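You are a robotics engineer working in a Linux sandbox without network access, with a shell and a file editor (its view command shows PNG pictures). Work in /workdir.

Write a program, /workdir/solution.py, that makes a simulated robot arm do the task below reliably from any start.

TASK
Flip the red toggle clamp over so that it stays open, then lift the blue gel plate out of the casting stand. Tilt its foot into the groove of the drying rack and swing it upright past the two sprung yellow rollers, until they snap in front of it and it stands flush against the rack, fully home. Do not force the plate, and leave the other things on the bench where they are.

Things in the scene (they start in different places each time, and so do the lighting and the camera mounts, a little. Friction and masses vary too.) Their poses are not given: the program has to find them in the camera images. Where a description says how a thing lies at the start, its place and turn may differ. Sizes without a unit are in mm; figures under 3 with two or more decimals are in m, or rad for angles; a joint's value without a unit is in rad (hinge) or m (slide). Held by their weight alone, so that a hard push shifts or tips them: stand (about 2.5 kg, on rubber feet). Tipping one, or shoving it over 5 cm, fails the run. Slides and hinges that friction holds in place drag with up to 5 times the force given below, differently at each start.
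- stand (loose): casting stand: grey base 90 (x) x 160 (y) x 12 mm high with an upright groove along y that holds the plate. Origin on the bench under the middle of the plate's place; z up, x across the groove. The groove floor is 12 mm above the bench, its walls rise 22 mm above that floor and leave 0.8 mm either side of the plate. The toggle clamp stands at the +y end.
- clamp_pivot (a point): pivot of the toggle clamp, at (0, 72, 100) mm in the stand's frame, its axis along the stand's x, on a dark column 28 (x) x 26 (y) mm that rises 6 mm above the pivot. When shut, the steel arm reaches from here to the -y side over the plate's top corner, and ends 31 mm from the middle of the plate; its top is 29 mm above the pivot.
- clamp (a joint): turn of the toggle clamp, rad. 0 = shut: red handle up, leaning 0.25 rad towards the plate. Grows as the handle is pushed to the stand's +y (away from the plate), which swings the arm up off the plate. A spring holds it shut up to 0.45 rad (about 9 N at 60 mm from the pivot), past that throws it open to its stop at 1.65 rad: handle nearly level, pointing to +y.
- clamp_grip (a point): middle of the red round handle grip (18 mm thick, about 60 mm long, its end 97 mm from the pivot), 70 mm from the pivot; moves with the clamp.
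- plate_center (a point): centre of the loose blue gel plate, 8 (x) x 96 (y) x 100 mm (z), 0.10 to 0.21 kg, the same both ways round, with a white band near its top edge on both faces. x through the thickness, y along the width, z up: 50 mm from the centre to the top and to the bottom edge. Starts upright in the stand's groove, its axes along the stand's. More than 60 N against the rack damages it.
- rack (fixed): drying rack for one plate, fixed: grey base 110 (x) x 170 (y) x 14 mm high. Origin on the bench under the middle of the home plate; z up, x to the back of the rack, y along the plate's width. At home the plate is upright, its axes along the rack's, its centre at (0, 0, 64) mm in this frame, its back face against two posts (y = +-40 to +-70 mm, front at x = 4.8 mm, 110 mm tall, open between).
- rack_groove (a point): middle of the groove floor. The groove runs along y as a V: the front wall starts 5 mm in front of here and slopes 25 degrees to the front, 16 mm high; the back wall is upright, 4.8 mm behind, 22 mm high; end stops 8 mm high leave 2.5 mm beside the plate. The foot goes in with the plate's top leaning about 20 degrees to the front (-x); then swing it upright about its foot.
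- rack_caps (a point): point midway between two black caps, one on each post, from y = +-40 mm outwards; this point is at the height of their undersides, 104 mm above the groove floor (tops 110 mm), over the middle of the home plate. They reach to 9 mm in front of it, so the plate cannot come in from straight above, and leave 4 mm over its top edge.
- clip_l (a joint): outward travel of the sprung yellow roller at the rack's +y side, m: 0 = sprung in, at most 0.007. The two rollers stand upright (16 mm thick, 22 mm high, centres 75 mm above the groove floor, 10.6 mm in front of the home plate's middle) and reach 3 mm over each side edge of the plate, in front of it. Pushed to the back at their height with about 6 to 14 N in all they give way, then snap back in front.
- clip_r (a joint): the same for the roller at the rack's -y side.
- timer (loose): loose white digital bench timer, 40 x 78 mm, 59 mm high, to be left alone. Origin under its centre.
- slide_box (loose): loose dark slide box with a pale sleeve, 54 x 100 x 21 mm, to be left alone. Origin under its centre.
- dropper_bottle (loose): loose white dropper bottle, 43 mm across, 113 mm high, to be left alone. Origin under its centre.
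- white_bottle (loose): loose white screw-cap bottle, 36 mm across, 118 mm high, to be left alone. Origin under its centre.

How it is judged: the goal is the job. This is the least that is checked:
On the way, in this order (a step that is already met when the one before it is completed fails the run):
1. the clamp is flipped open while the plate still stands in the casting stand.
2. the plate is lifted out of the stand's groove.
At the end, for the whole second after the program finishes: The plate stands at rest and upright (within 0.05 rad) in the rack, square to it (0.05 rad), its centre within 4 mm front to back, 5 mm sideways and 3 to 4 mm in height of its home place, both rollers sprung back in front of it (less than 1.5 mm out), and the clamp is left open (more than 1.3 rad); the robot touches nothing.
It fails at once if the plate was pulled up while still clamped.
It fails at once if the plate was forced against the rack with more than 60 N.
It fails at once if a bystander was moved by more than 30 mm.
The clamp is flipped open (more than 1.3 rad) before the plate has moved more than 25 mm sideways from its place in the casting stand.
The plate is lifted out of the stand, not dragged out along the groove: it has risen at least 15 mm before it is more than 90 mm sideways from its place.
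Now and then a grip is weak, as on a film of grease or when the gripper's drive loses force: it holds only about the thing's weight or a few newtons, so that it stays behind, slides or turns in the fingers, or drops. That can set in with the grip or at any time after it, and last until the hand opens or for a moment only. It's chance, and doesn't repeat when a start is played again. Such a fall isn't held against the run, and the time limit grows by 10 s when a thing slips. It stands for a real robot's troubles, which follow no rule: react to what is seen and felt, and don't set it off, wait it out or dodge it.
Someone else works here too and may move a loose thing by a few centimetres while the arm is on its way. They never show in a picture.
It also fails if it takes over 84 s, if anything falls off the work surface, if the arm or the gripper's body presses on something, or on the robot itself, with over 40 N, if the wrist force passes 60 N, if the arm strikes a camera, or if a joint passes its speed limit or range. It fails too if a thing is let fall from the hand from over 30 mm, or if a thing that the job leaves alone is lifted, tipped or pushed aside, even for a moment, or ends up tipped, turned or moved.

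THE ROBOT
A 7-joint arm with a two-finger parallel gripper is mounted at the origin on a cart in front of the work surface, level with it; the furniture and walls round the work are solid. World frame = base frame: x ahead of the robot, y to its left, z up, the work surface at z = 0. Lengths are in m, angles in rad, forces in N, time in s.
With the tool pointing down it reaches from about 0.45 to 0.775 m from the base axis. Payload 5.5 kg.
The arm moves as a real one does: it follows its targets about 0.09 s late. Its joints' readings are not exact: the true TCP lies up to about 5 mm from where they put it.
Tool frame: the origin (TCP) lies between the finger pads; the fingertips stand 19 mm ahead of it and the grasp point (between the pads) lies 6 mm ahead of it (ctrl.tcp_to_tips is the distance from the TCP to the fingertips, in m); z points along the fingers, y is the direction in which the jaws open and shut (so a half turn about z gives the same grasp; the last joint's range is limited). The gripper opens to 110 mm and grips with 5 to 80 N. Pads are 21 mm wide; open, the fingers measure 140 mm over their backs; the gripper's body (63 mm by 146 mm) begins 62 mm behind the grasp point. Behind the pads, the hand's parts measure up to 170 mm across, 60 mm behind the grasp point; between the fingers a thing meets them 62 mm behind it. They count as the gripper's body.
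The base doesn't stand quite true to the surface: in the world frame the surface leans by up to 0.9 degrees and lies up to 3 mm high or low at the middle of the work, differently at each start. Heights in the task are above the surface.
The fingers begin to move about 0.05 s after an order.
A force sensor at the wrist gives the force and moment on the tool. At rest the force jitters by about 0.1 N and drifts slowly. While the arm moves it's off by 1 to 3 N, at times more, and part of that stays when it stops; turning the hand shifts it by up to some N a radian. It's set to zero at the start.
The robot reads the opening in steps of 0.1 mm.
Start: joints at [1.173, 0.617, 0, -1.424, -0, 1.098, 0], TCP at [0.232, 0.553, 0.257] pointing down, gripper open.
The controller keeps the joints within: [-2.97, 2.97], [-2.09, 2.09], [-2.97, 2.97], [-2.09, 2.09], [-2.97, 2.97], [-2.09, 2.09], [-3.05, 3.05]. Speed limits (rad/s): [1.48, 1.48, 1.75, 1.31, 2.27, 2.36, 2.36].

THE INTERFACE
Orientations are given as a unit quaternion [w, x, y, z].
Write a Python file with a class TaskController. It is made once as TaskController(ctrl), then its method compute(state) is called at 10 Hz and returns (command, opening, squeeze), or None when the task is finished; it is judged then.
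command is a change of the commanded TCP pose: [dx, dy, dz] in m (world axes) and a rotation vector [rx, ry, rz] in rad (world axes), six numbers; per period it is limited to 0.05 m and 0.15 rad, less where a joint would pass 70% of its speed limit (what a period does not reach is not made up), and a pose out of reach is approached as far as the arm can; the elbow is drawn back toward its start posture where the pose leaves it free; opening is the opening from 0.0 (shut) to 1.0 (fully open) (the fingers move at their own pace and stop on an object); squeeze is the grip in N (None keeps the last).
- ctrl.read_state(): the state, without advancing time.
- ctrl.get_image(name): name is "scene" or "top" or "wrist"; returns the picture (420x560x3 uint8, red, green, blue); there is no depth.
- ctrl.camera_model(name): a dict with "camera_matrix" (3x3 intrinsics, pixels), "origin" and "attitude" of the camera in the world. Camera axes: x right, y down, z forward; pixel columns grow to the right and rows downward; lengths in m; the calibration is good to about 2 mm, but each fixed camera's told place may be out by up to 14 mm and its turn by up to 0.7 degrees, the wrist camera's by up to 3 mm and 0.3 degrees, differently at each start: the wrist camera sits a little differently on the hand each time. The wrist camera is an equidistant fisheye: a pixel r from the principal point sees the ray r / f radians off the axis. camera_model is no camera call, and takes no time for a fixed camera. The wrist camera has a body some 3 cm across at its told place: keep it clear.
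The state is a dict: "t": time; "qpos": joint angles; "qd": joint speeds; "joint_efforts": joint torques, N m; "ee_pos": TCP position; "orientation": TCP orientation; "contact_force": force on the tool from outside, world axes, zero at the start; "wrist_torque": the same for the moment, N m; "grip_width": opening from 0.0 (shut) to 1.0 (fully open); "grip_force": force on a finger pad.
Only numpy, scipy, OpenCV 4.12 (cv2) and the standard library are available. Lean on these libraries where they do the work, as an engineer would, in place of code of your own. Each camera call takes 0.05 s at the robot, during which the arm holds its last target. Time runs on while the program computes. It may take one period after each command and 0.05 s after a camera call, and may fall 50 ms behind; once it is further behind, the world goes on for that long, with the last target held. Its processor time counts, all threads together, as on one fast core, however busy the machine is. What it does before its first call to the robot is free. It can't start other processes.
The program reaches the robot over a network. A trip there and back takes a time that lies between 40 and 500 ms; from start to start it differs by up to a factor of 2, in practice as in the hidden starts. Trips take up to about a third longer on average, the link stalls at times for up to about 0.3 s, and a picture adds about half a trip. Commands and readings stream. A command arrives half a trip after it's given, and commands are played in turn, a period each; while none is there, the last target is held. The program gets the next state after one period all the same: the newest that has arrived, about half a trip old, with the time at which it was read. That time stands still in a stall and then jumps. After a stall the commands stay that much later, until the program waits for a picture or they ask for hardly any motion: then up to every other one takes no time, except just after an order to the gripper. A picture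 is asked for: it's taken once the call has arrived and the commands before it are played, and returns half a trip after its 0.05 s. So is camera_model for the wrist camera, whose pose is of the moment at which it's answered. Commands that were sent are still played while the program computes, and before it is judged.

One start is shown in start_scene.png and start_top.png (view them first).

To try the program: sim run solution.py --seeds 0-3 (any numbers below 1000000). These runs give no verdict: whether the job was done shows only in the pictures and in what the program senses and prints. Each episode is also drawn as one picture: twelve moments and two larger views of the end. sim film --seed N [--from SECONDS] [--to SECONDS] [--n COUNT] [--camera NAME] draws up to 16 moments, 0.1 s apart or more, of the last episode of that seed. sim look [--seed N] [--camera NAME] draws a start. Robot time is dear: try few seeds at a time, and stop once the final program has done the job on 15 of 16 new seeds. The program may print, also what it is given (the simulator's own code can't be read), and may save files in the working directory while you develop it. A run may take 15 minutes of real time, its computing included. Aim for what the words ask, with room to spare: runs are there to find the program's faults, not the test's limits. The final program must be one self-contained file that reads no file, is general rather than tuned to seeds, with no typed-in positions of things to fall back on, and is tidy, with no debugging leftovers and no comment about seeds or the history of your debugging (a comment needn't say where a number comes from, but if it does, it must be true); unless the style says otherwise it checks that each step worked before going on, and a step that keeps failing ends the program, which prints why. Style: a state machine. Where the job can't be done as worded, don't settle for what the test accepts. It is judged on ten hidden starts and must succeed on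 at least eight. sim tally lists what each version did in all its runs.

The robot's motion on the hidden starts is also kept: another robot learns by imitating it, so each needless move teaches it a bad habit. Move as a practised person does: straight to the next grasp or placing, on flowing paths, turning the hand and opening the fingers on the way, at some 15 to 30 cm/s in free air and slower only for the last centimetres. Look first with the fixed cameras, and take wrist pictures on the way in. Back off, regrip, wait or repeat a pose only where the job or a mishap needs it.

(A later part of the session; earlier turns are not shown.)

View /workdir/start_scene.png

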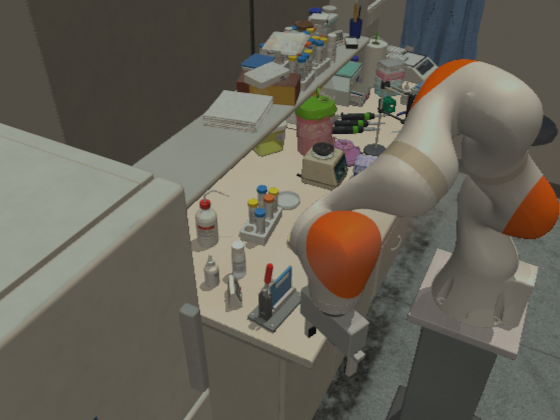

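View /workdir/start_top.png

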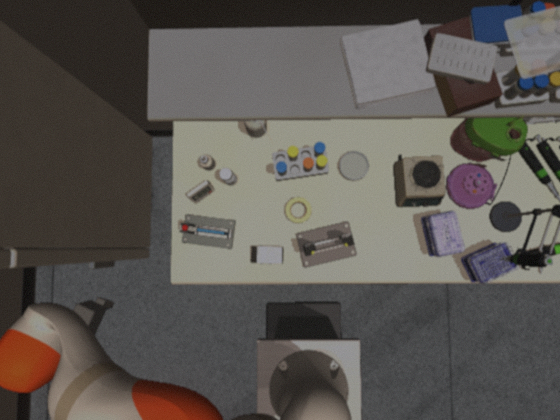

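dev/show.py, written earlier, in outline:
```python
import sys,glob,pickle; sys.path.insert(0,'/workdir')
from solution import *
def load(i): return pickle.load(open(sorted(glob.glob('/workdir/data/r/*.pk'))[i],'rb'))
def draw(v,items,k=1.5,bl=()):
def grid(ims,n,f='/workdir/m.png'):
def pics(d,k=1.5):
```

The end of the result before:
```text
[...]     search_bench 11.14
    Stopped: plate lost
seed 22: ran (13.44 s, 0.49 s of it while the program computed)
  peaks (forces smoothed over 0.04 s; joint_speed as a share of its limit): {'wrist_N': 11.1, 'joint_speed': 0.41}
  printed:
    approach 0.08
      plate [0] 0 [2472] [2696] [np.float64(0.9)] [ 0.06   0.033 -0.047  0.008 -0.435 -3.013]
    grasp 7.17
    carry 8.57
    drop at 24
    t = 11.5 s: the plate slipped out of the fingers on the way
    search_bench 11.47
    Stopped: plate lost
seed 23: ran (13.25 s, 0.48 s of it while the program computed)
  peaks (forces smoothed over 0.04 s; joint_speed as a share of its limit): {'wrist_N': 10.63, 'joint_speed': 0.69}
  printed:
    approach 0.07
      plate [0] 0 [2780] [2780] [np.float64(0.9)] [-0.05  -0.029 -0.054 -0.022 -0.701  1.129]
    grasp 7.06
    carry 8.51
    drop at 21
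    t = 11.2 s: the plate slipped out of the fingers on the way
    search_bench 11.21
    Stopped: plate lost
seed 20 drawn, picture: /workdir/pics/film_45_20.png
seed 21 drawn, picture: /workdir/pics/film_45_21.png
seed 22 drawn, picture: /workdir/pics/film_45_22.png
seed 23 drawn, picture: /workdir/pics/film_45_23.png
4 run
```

```bash
cd /workdir; python3 -c "
import cv2,numpy as np
im=[cv2.imread(f'pics/film_45_{i}.png')[675:] for i in range(20,24)]
cv2.imwrite('m.png',np.vstack(im))"
```

View /workdir/m.png

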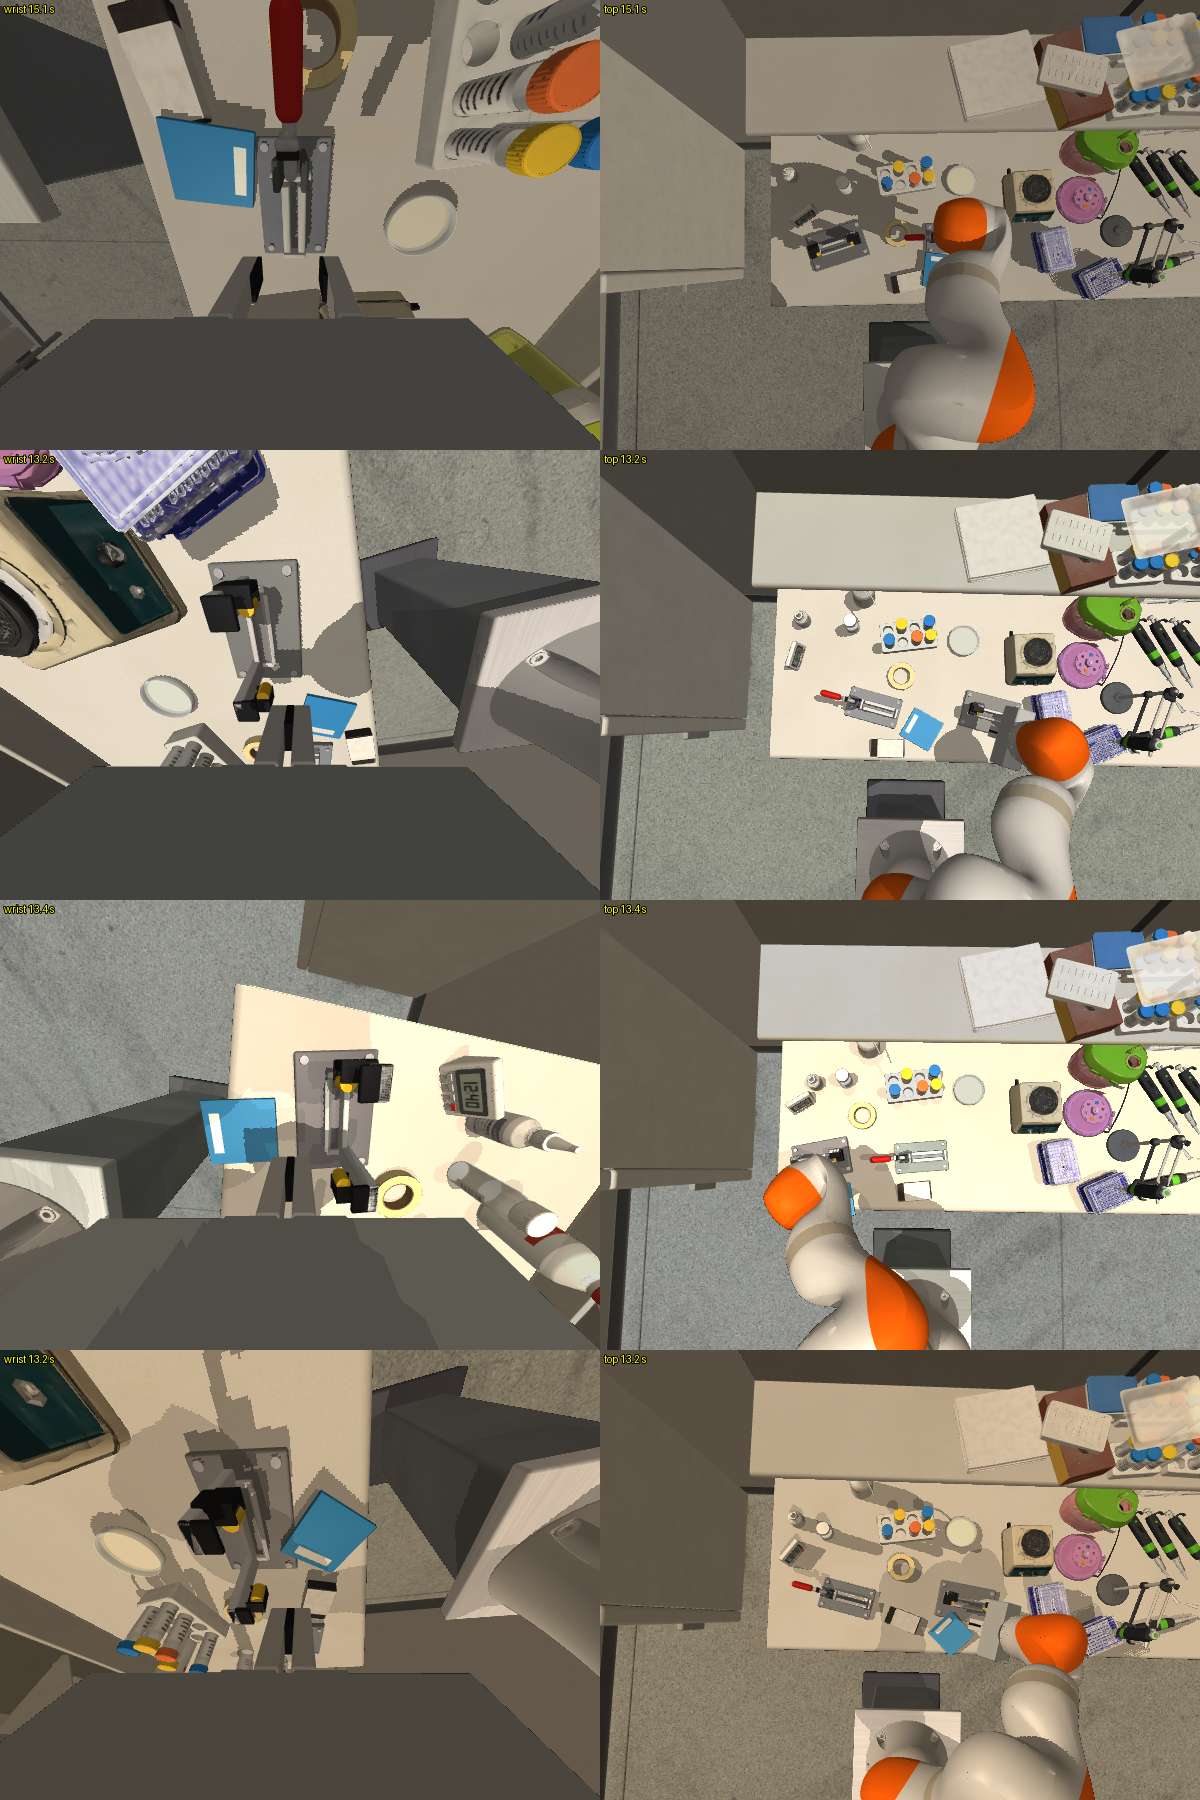

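```bash
cd /workdir; python3 - <<'E'
import sys; sys.path.insert(0,'dev')
from show import *
d=pickle.load(open(sorted(glob.glob('data/f/fb_*'))[-1],'rb')); table(d,14.1,22); grid([p[100:800,250:800] for p in pics(d,2)[3:]],3)
E
```

View /workdir/m.png

```text
14.10 set_do [435.5 249.1  97.1] [ 1.7  0.2 -5. ] [ 0.3 -1.2  3. ] [-10.5  26.3 -13.8] 7.9 7.0 [-117.  -21.   12.  -39.]
14.20 check_ [436.2 249.1  95.3] [ 1.2  0.2 -2.8] [-0.1 -2.   3.7] [-18.5  21.8 -16.2] 8.0 7.0 [-117.  -21.   12.  -39.]
14.58 check_ [437.4 249.4  92.4] [-0.1 -0.   0.1] [-3.8 -2.  14.9] [-41.6  11.5 -18.5] 8.0 7.0 [-117.  -21.   12.  -39.]
14.68 check_ [437.3 249.4  92.3] [ 0.  -0.   0.2] [ 0.1  0.4 -0.2] [ 7.2 67.2 -0.9] 14.5 0.6 [-117.  -21.   12.  -39.]
14.78 regrip [437.2 249.3  92.1] [0.1 0.  0.4] [ 0.1 -0.1 -0.7] [ 5.6 59.7 -1.1] 22.8 0.2 [-117.  -21.   12.  -39.]
14.88 regrip [437.2 249.3  92.1] [0.1 0.  0.4] [ 0.1 -0.1 -0.6] [ 5.6 60.1  0.3] 23.8 0.2 [-117.  -21.   12.  -39.]
14.98 regrip [437.2 249.3  92.1] [0.1 0.  0.4] [-0.3 -0.4 -0.1] [ 0.7 62.3 -2.5] 19.2 0.2 [-117.  -21.   12.  -39.]
15.08 regrip [437.3 249.4  92.2] [-0.  -0.   0.4] [-0.2 -0.3  2.4] [ 1.  40.  -4.3] 7.9 15.0 [-117.  -21.   12.  -39.]
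15.18 regrip [437.3 249.4  92.2] [-0.8 -0.1  2.2] [-0.1 -0.1  2.1] [ 1.6 42.  -4.3] 7.9 15.0 [-117.  -21.   12.  -39.]
15.28 regrip [437.3 249.4  92.2] [-2.1 -0.3  5.6] [ 0.2 -0.1  1.1] [ 4.  43.6 -1.9] 7.9 15.0 [-117.  -21.   12.  -39.]
15.38 regrip [437.  249.3  92.6] [-3.2 -0.4  8.9] [ 0.3 -0.1 -2. ] [ 7.2 63.5 -0.7] 7.9 15.0 [-117.  -21.   12.  -39.]
15.48 regrip [436.2 249.2  94.3] [-3.7 -0.4 10.7] [ 0.2 -0.3 -1.6] [ 6.3 61.7 -1.6] 7.9 15.0 [-117.  -21.   12.  -39.]
15.57 regrip [435.1 249.   97.2] [-3.2 -0.4  9.5] [ 0.3 -0.2 -1.4] [ 7.1 64.2 -1. ] 7.9 15.0 [-117.  -20.   12.  -40.]
15.68 regrip [433.6 248.9 101.1] [-1.8 -0.2  5.8] [ 0.  -0.  -1.7] [ 6.5 63.7 -1. ] 7.9 15.0 [-117.  -20.   13.  -40.]
15.78 set_do [432.5 248.7 104.3] [-0.8 -0.1  2.2] [ 0.1  0.3 -1.4] [ 7.8 64.5 -3.8] 7.9 15.0 [-118.  -20.   13.  -40.]
16.15 set_do [431.6 248.6 106.5] [ 0.1 -0.3  0.1] [ 0.   0.5 -1.8] [ 7.2 62.8  0.8] 7.9 15.0 [-118.  -20.   13.  -40.]
16.26 set_do [431.6 248.6 106.5] [ 0.1 -0.5  0.1] [-0.3  0.3 -1.3] [ 7.5 64.5  1.7] 7.9 7.0 [-118.  -20.   13.  -40.]
16.36 set_do [431.7 248.5 106.5] [ 0.1 -0.6  0.2] [ 0.1  0.3 -1.4] [13.5 62.5  0.2] 7.9 7.0 [-118.  -20.   14.  -40.]
16.45 swing  [431.7 248.3 106.6] [ 0.1 -0.5  0.1] [0.2 0.1 0.3] [27.  54.1  2.9] 7.9 7.0 [-117.  -20.   14.  -40.]
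16.56 swing  [431.8 248.1 106.7] [ 0.7 -0.2  0.7] [0.  0.7 0.1] [28.1 54.6  3.6] 7.9 7.0 [-117.  -20.   15.  -39.]
16.66 swing  [431.8 248.  106.8] [2.2 0.1 1.7] [ 0.1  1.  -0. ] [31.3 55.6  3.5] 7.9 7.0 [-117.  -20.   15.  -39.]
16.75 swing  [431.9 248.  106.9] [4.2 0.5 2.4] [-0.   0.5 -0.2] [25.7 56.1  2.8] 7.9 7.0 [-117.  -20.   15.  -39.]
16.86 swing  [432.6 248.  107.5] [5.7 0.9 2.4] [-0.9 -0.3 -2.4] [ 8.  86.9  1.9] 7.9 7.0 [-116.  -20.   16.  -40.]
16.96 swing  [434.  248.1 108.3] [6.7 1.1 2.2] [-2.5 -1.  -3.3] [ -5.5 127.5   2.1] 8.0 7.0 [-116.  -19.   18.  -41.]
17.05 swing  [435.6 248.2 108.9] [7.3 1.4 2.1] [-6.6 -2.  -4.1] [-33.8 199.3   9.8] 8.2 15.2 [-115.  -18.   19.  -43.]
17.15 swing  [437.8 248.4 109.5] [7.4 1.5 2. ] [-6.6 -2.7 -4.1] [-38.3 177.5  12.3] 8.6 15.6 [-113.  -18.   21.  -44.]
17.26 swing  [440.3 248.5 110.2] [7.3 1.8 1.8] [-7.6 -8.3 -0.8] [-152.4  168.1  -18.7] 8.6 15.5 [-112.  -17.   24.  -46.]
17.36 swing  [442.3 248.4 110.6] [7.6 2.2 1.7] [-11.4 -12.3  -0. ] [-213.4  228.6  -35.1] 8.9 15.9 [-111.  -16.   26.  -48.]
17.46 swing  [444.  248.4 110.9] [8.2 2.6 1.7] [-17.3 -16.4   0.7] [-291.   331.4  -59.5] 9.0 15.8 [-110.  -15.   28.  -50.]
17.56 swing  [446.  248.4 111.1] [6.2 2.6 1.4] [-23.4 -19.1   1.6] [-327.8  429.9  -75.9] 9.3 15.6 [-108.  -14.   30.  -51.]
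17.66 swing  [447.9 248.3 111.3] [3.2 2.5 1.1] [-26.1 -26.6   1.9] [-463.3  481.2  -96.1] 9.5 15.7 [-107.  -13.   32.  -53.]
17.75 swing  [449.7 248.  111.5] [-0.9  2.4  0.5] [-18.8 -35.2   6.5] [-647.3  335.6  -97. ] 9.4 15.7 [-106.  -12.   33.  -54.]
17.85 swing  [451.4 248.4 112.1] [-4.9  1.7 -0.5] [ -2.3 -29.1   4.2] [-540.5   49.   -59.1] 8.6 15.1 [-106.  -12.   33.  -54.]
17.95 swing  [450.6 249.  112.1] [-6.5  0.8 -1. ] [  0.8 -18.    0.5] [-348.6   20.7  -52.8] 7.9 15.0 [-106.  -12.   32.  -54.]
18.06 swing  [448.9 249.1 111.9] [-7.1  0.3 -1.4] [  6.9 -15.4   0.2] [-282.   -92.4  -69. ] 7.9 15.0 [-108.  -13.   30.  -52.]
18.16 swing  [446.7 249.  111.5] [-7.2  0.1 -1.7] [  6.3 -12.5   0.6] [-244.   -86.2  -69.4] 8.0 15.0 [-109.  -14.   28.  -51.]
18.25 swing  [444.4 248.9 111. ] [-7.1 -0.2 -1.8] [-0.5 -5.8 -1. ] [-125.9   45.9  -30.3] 7.9 15.0 [-110.  -15.   27.  -49.]
18.36 swing  [441.7 249.  110.3] [-6.6 -0.6 -1.9] [-2.8 -2.6 -1.2] [-38.7  99.6 -13.5] 7.9 15.0 [-112.  -16.   24.  -48.]
18.46 swing  [439.3 248.7 109.6] [-6.4 -0.7 -2. ] [-3.  -2.9 -0.6] [-37.8 121.8 -19.4] 7.9 15.0 [-113.  -16.   22.  -46.]
18.56 swing  [437.  248.2 108.9] [-5.2 -0.4 -1.7] [-2.7 -3.2 -1.7] [-56.6 113.2 -14.2] 7.9 15.0 [-114.  -17.   20.  -44.]
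18.66 swing  [434.9 248.1 108.2] [-3.1 -0.2 -1. ] [-0.7 -0.5 -2.1] [ 2.2 75.8 -3.3] 7.9 15.0 [-115.  -18.   18.  -42.]
18.76 swing  [433.  248.  107.6] [-1.2 -0.1 -0.4] [-0.3  0.1 -1.7] [12.5 68.7  0.4] 7.9 15.0 [-116.  -19.   16.  -41.]
18.85 swing  [431.9 247.9 107.3] [-0.2 -0.  -0.1] [-0.5  0.1 -2.1] [12.8 70.8 -1.4] 7.9 15.0 [-117.  -19.   16.  -40.]
18.96 swing  [431.7 247.9 107.2] [ 0.1 -0.  -0. ] [ 0.4  0.4 -2. ] [16.1 76.7  0.8] 12.7 1.0 [-117.  -19.   15.  -40.]
19.06 regrip [431.8 247.9 107.2] [ 0. -0. -0.] [ 0.2  0.1 -0.4] [14.  61.6 -0.6] 22.6 0.2 [-117.  -19.   15.  -40.]
19.16 regrip [431.8 247.8 107.2] [ 0. -0. -0.] [ 0.  -0.  -0.4] [13.6 59.7 -2.4] 23.8 0.1 [-117.  -19.   15.  -40.]
19.26 regrip [431.8 247.8 107.2] [ 0. -0. -0.] [-0.3 -0.2  0. ] [ 8.  60.2 -1.8] 19.2 0.1 [-117.  -19.   15.  -40.]
19.36 regrip [431.8 247.9 107.3] [-0.1 -0.   0.1] [ 0.2 -0.  -0.2] [14.9 55.4 -0.6] 7.9 15.0 [-117.  -19.   15.  -40.]
19.46 regrip [431.8 247.8 107.3] [-0.8 -0.1  1.8] [ 0.3 -0.1 -0.1] [16.9 54.8 -0.2] 7.9 15.0 [-117.  -19.   15.  -40.]
19.55 regrip [431.8 247.8 107.3] [-2.2 -0.3  5.3] [ 0.3  0.1 -0.7] [16.4 55.  -0.3] 7.9 15.0 [-117.  -19.   15.  -40.]
19.66 regrip [431.5 247.8 107.7] [-3.3 -0.4  8.6] [ 0.3  0.2 -2.2] [14.6 68.7 -0.7] 7.9 15.0 [-117.  -19.   15.  -40.]
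19.76 regrip [430.8 247.7 109.5] [-3.8 -0.4 10.3] [ 0.3 -0.1 -2.3] [11.2 67.8  0.7] 7.9 15.0 [-117.  -19.   15.  -40.]
19.86 regrip [429.5 247.5 112.7] [-3.2 -0.4  8.9] [ 0.3 -0.2 -2.1] [14.  69.8  0.2] 7.9 15.0 [-117.  -19.   16.  -40.]
19.96 regrip [428.2 247.4 116.3] [-2.  -0.2  5.4] [ 0.2 -0.2 -1.6] [13.1 68.6  0.6] 7.9 15.0 [-117.  -19.   16.  -40.]
20.06 set_do [427.  247.2 119.5] [-0.7 -0.2  1.9] [ 0.1  0.7 -1.6] [13.4 68.7 -0.8] 7.9 15.0 [-118.  -19.   17.  -40.]
20.43 set_do [426.2 247.1 121.7] [ 0.8 -0.5 -1.9] [ 0.1  0.  -2. ] [14.1 67.7  0.3] 7.9 15.0 [-118.  -19.   17.  -40.]
20.53 set_do [426.2 247.1 121.7] [ 1.5 -0.5 -3.7] [ 0.2 -0.1 -1.9] [11.1 67.7 -0.2] 7.9 15.0 [-118.  -19.   17.  -40.]
20.64 set_do [426.4 246.9 121.2] [ 1.9 -0.2 -5. ] [ 0.2  0.1 -1.4] [13.6 67.6 -1.1] 7.9 15.0 [-118.  -19.   17.  -40.]
20.74 set_do [427.  246.6 119.8] [ 2.   0.2 -5.4] [ 0.1  0.2 -2.2] [12.3 68.8  0.4] 7.9 7.0 [-118.  -19.   17.  -40.]
20.83 set_do [427.6 246.6 118.2] [ 2.1  0.2 -5.6] [ 0.1  0.1 -1.8] [15.  68.8  0.2] 7.9 7.0 [-118.  -19.   17.  -40.]
20.93 set_do [428.3 246.7 116.3] [ 1.8  0.2 -4.9] [ 0.2 -0.1 -1.8] [12.4 66.  -0.1] 7.9 7.0 [-117.  -19.   16.  -40.]
21.03 set_do [428.9 246.8 114.5] [ 1.4  0.2 -3.7] [ 0.4 -0.  -1.8] [13.1 69.9 -0.8] 7.9 7.0 [-117.  -19.   16.  -40.]
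21.14 set_do [429.6 246.9 112.7] [ 0.9  0.1 -2.5] [-0.   0.2 -1.9] [13.5 67.7 -0.2] 7.9 7.0 [-117.  -19.   16.  -40.]
21.23 set_do [430.  246.9 111.6] [ 0.8  0.1 -2.1] [-0.   0.3 -1.8] [14.6 68.4  0.4] 7.9 7.0 [-117.  -19.   16.  -40.]
21.33 set_do [430.3 246.9 110.9] [ 0.8  0.1 -2. ] [ 0.3 -0.  -1.8] [13.7 68.6  0.9] 7.9 7.0 [-117.  -19.   16.  -40.]
21.44 set_do [430.5 247.  110.2] [ 0.7  0.1 -1.9] [ 0.4  0.1 -1.8] [13.9 69.7  1.1] 7.9 7.0 [-117.  -19.   16.  -40.]
21.54 set_do [430.8 247.  109.6] [ 0.7  0.1 -1.9] [ 0.1 -0.2 -1.9] [14.8 68.9  0.6] 7.9 7.0 [-117.  -19.   16.  -40.]
21.64 set_do [431.  247.  108.9] [ 0.7  0.1 -1.9] [ 0.3  0.1 -1.8] [12.6 67.4 -1.3] 7.9 7.0 [-117.  -19.   16.  -40.]
21.74 set_do [431.2 247.1 108.3] [ 0.7  0.1 -1.9] [ 0.6  0.1 -2. ] [14.3 69.  -1.2] 7.9 7.0 [-117.  -18.   15.  -40.]
21.84 set_do [431.5 247.1 107.6] [ 0.7  0.1 -1.9] [ 0.4  0.1 -1.8] [14.  67.4 -0.2] 7.9 7.0 [-117.  -18.   15.  -40.]
21.94 swing  [431.8 247.1 107.1] [ 0.5  0.1 -1.3] [-3.5 -2.  12.5] [-39.1  34.1 -25.3] 7.9 7.0 [-117.  -18.   15.  -40.]
```

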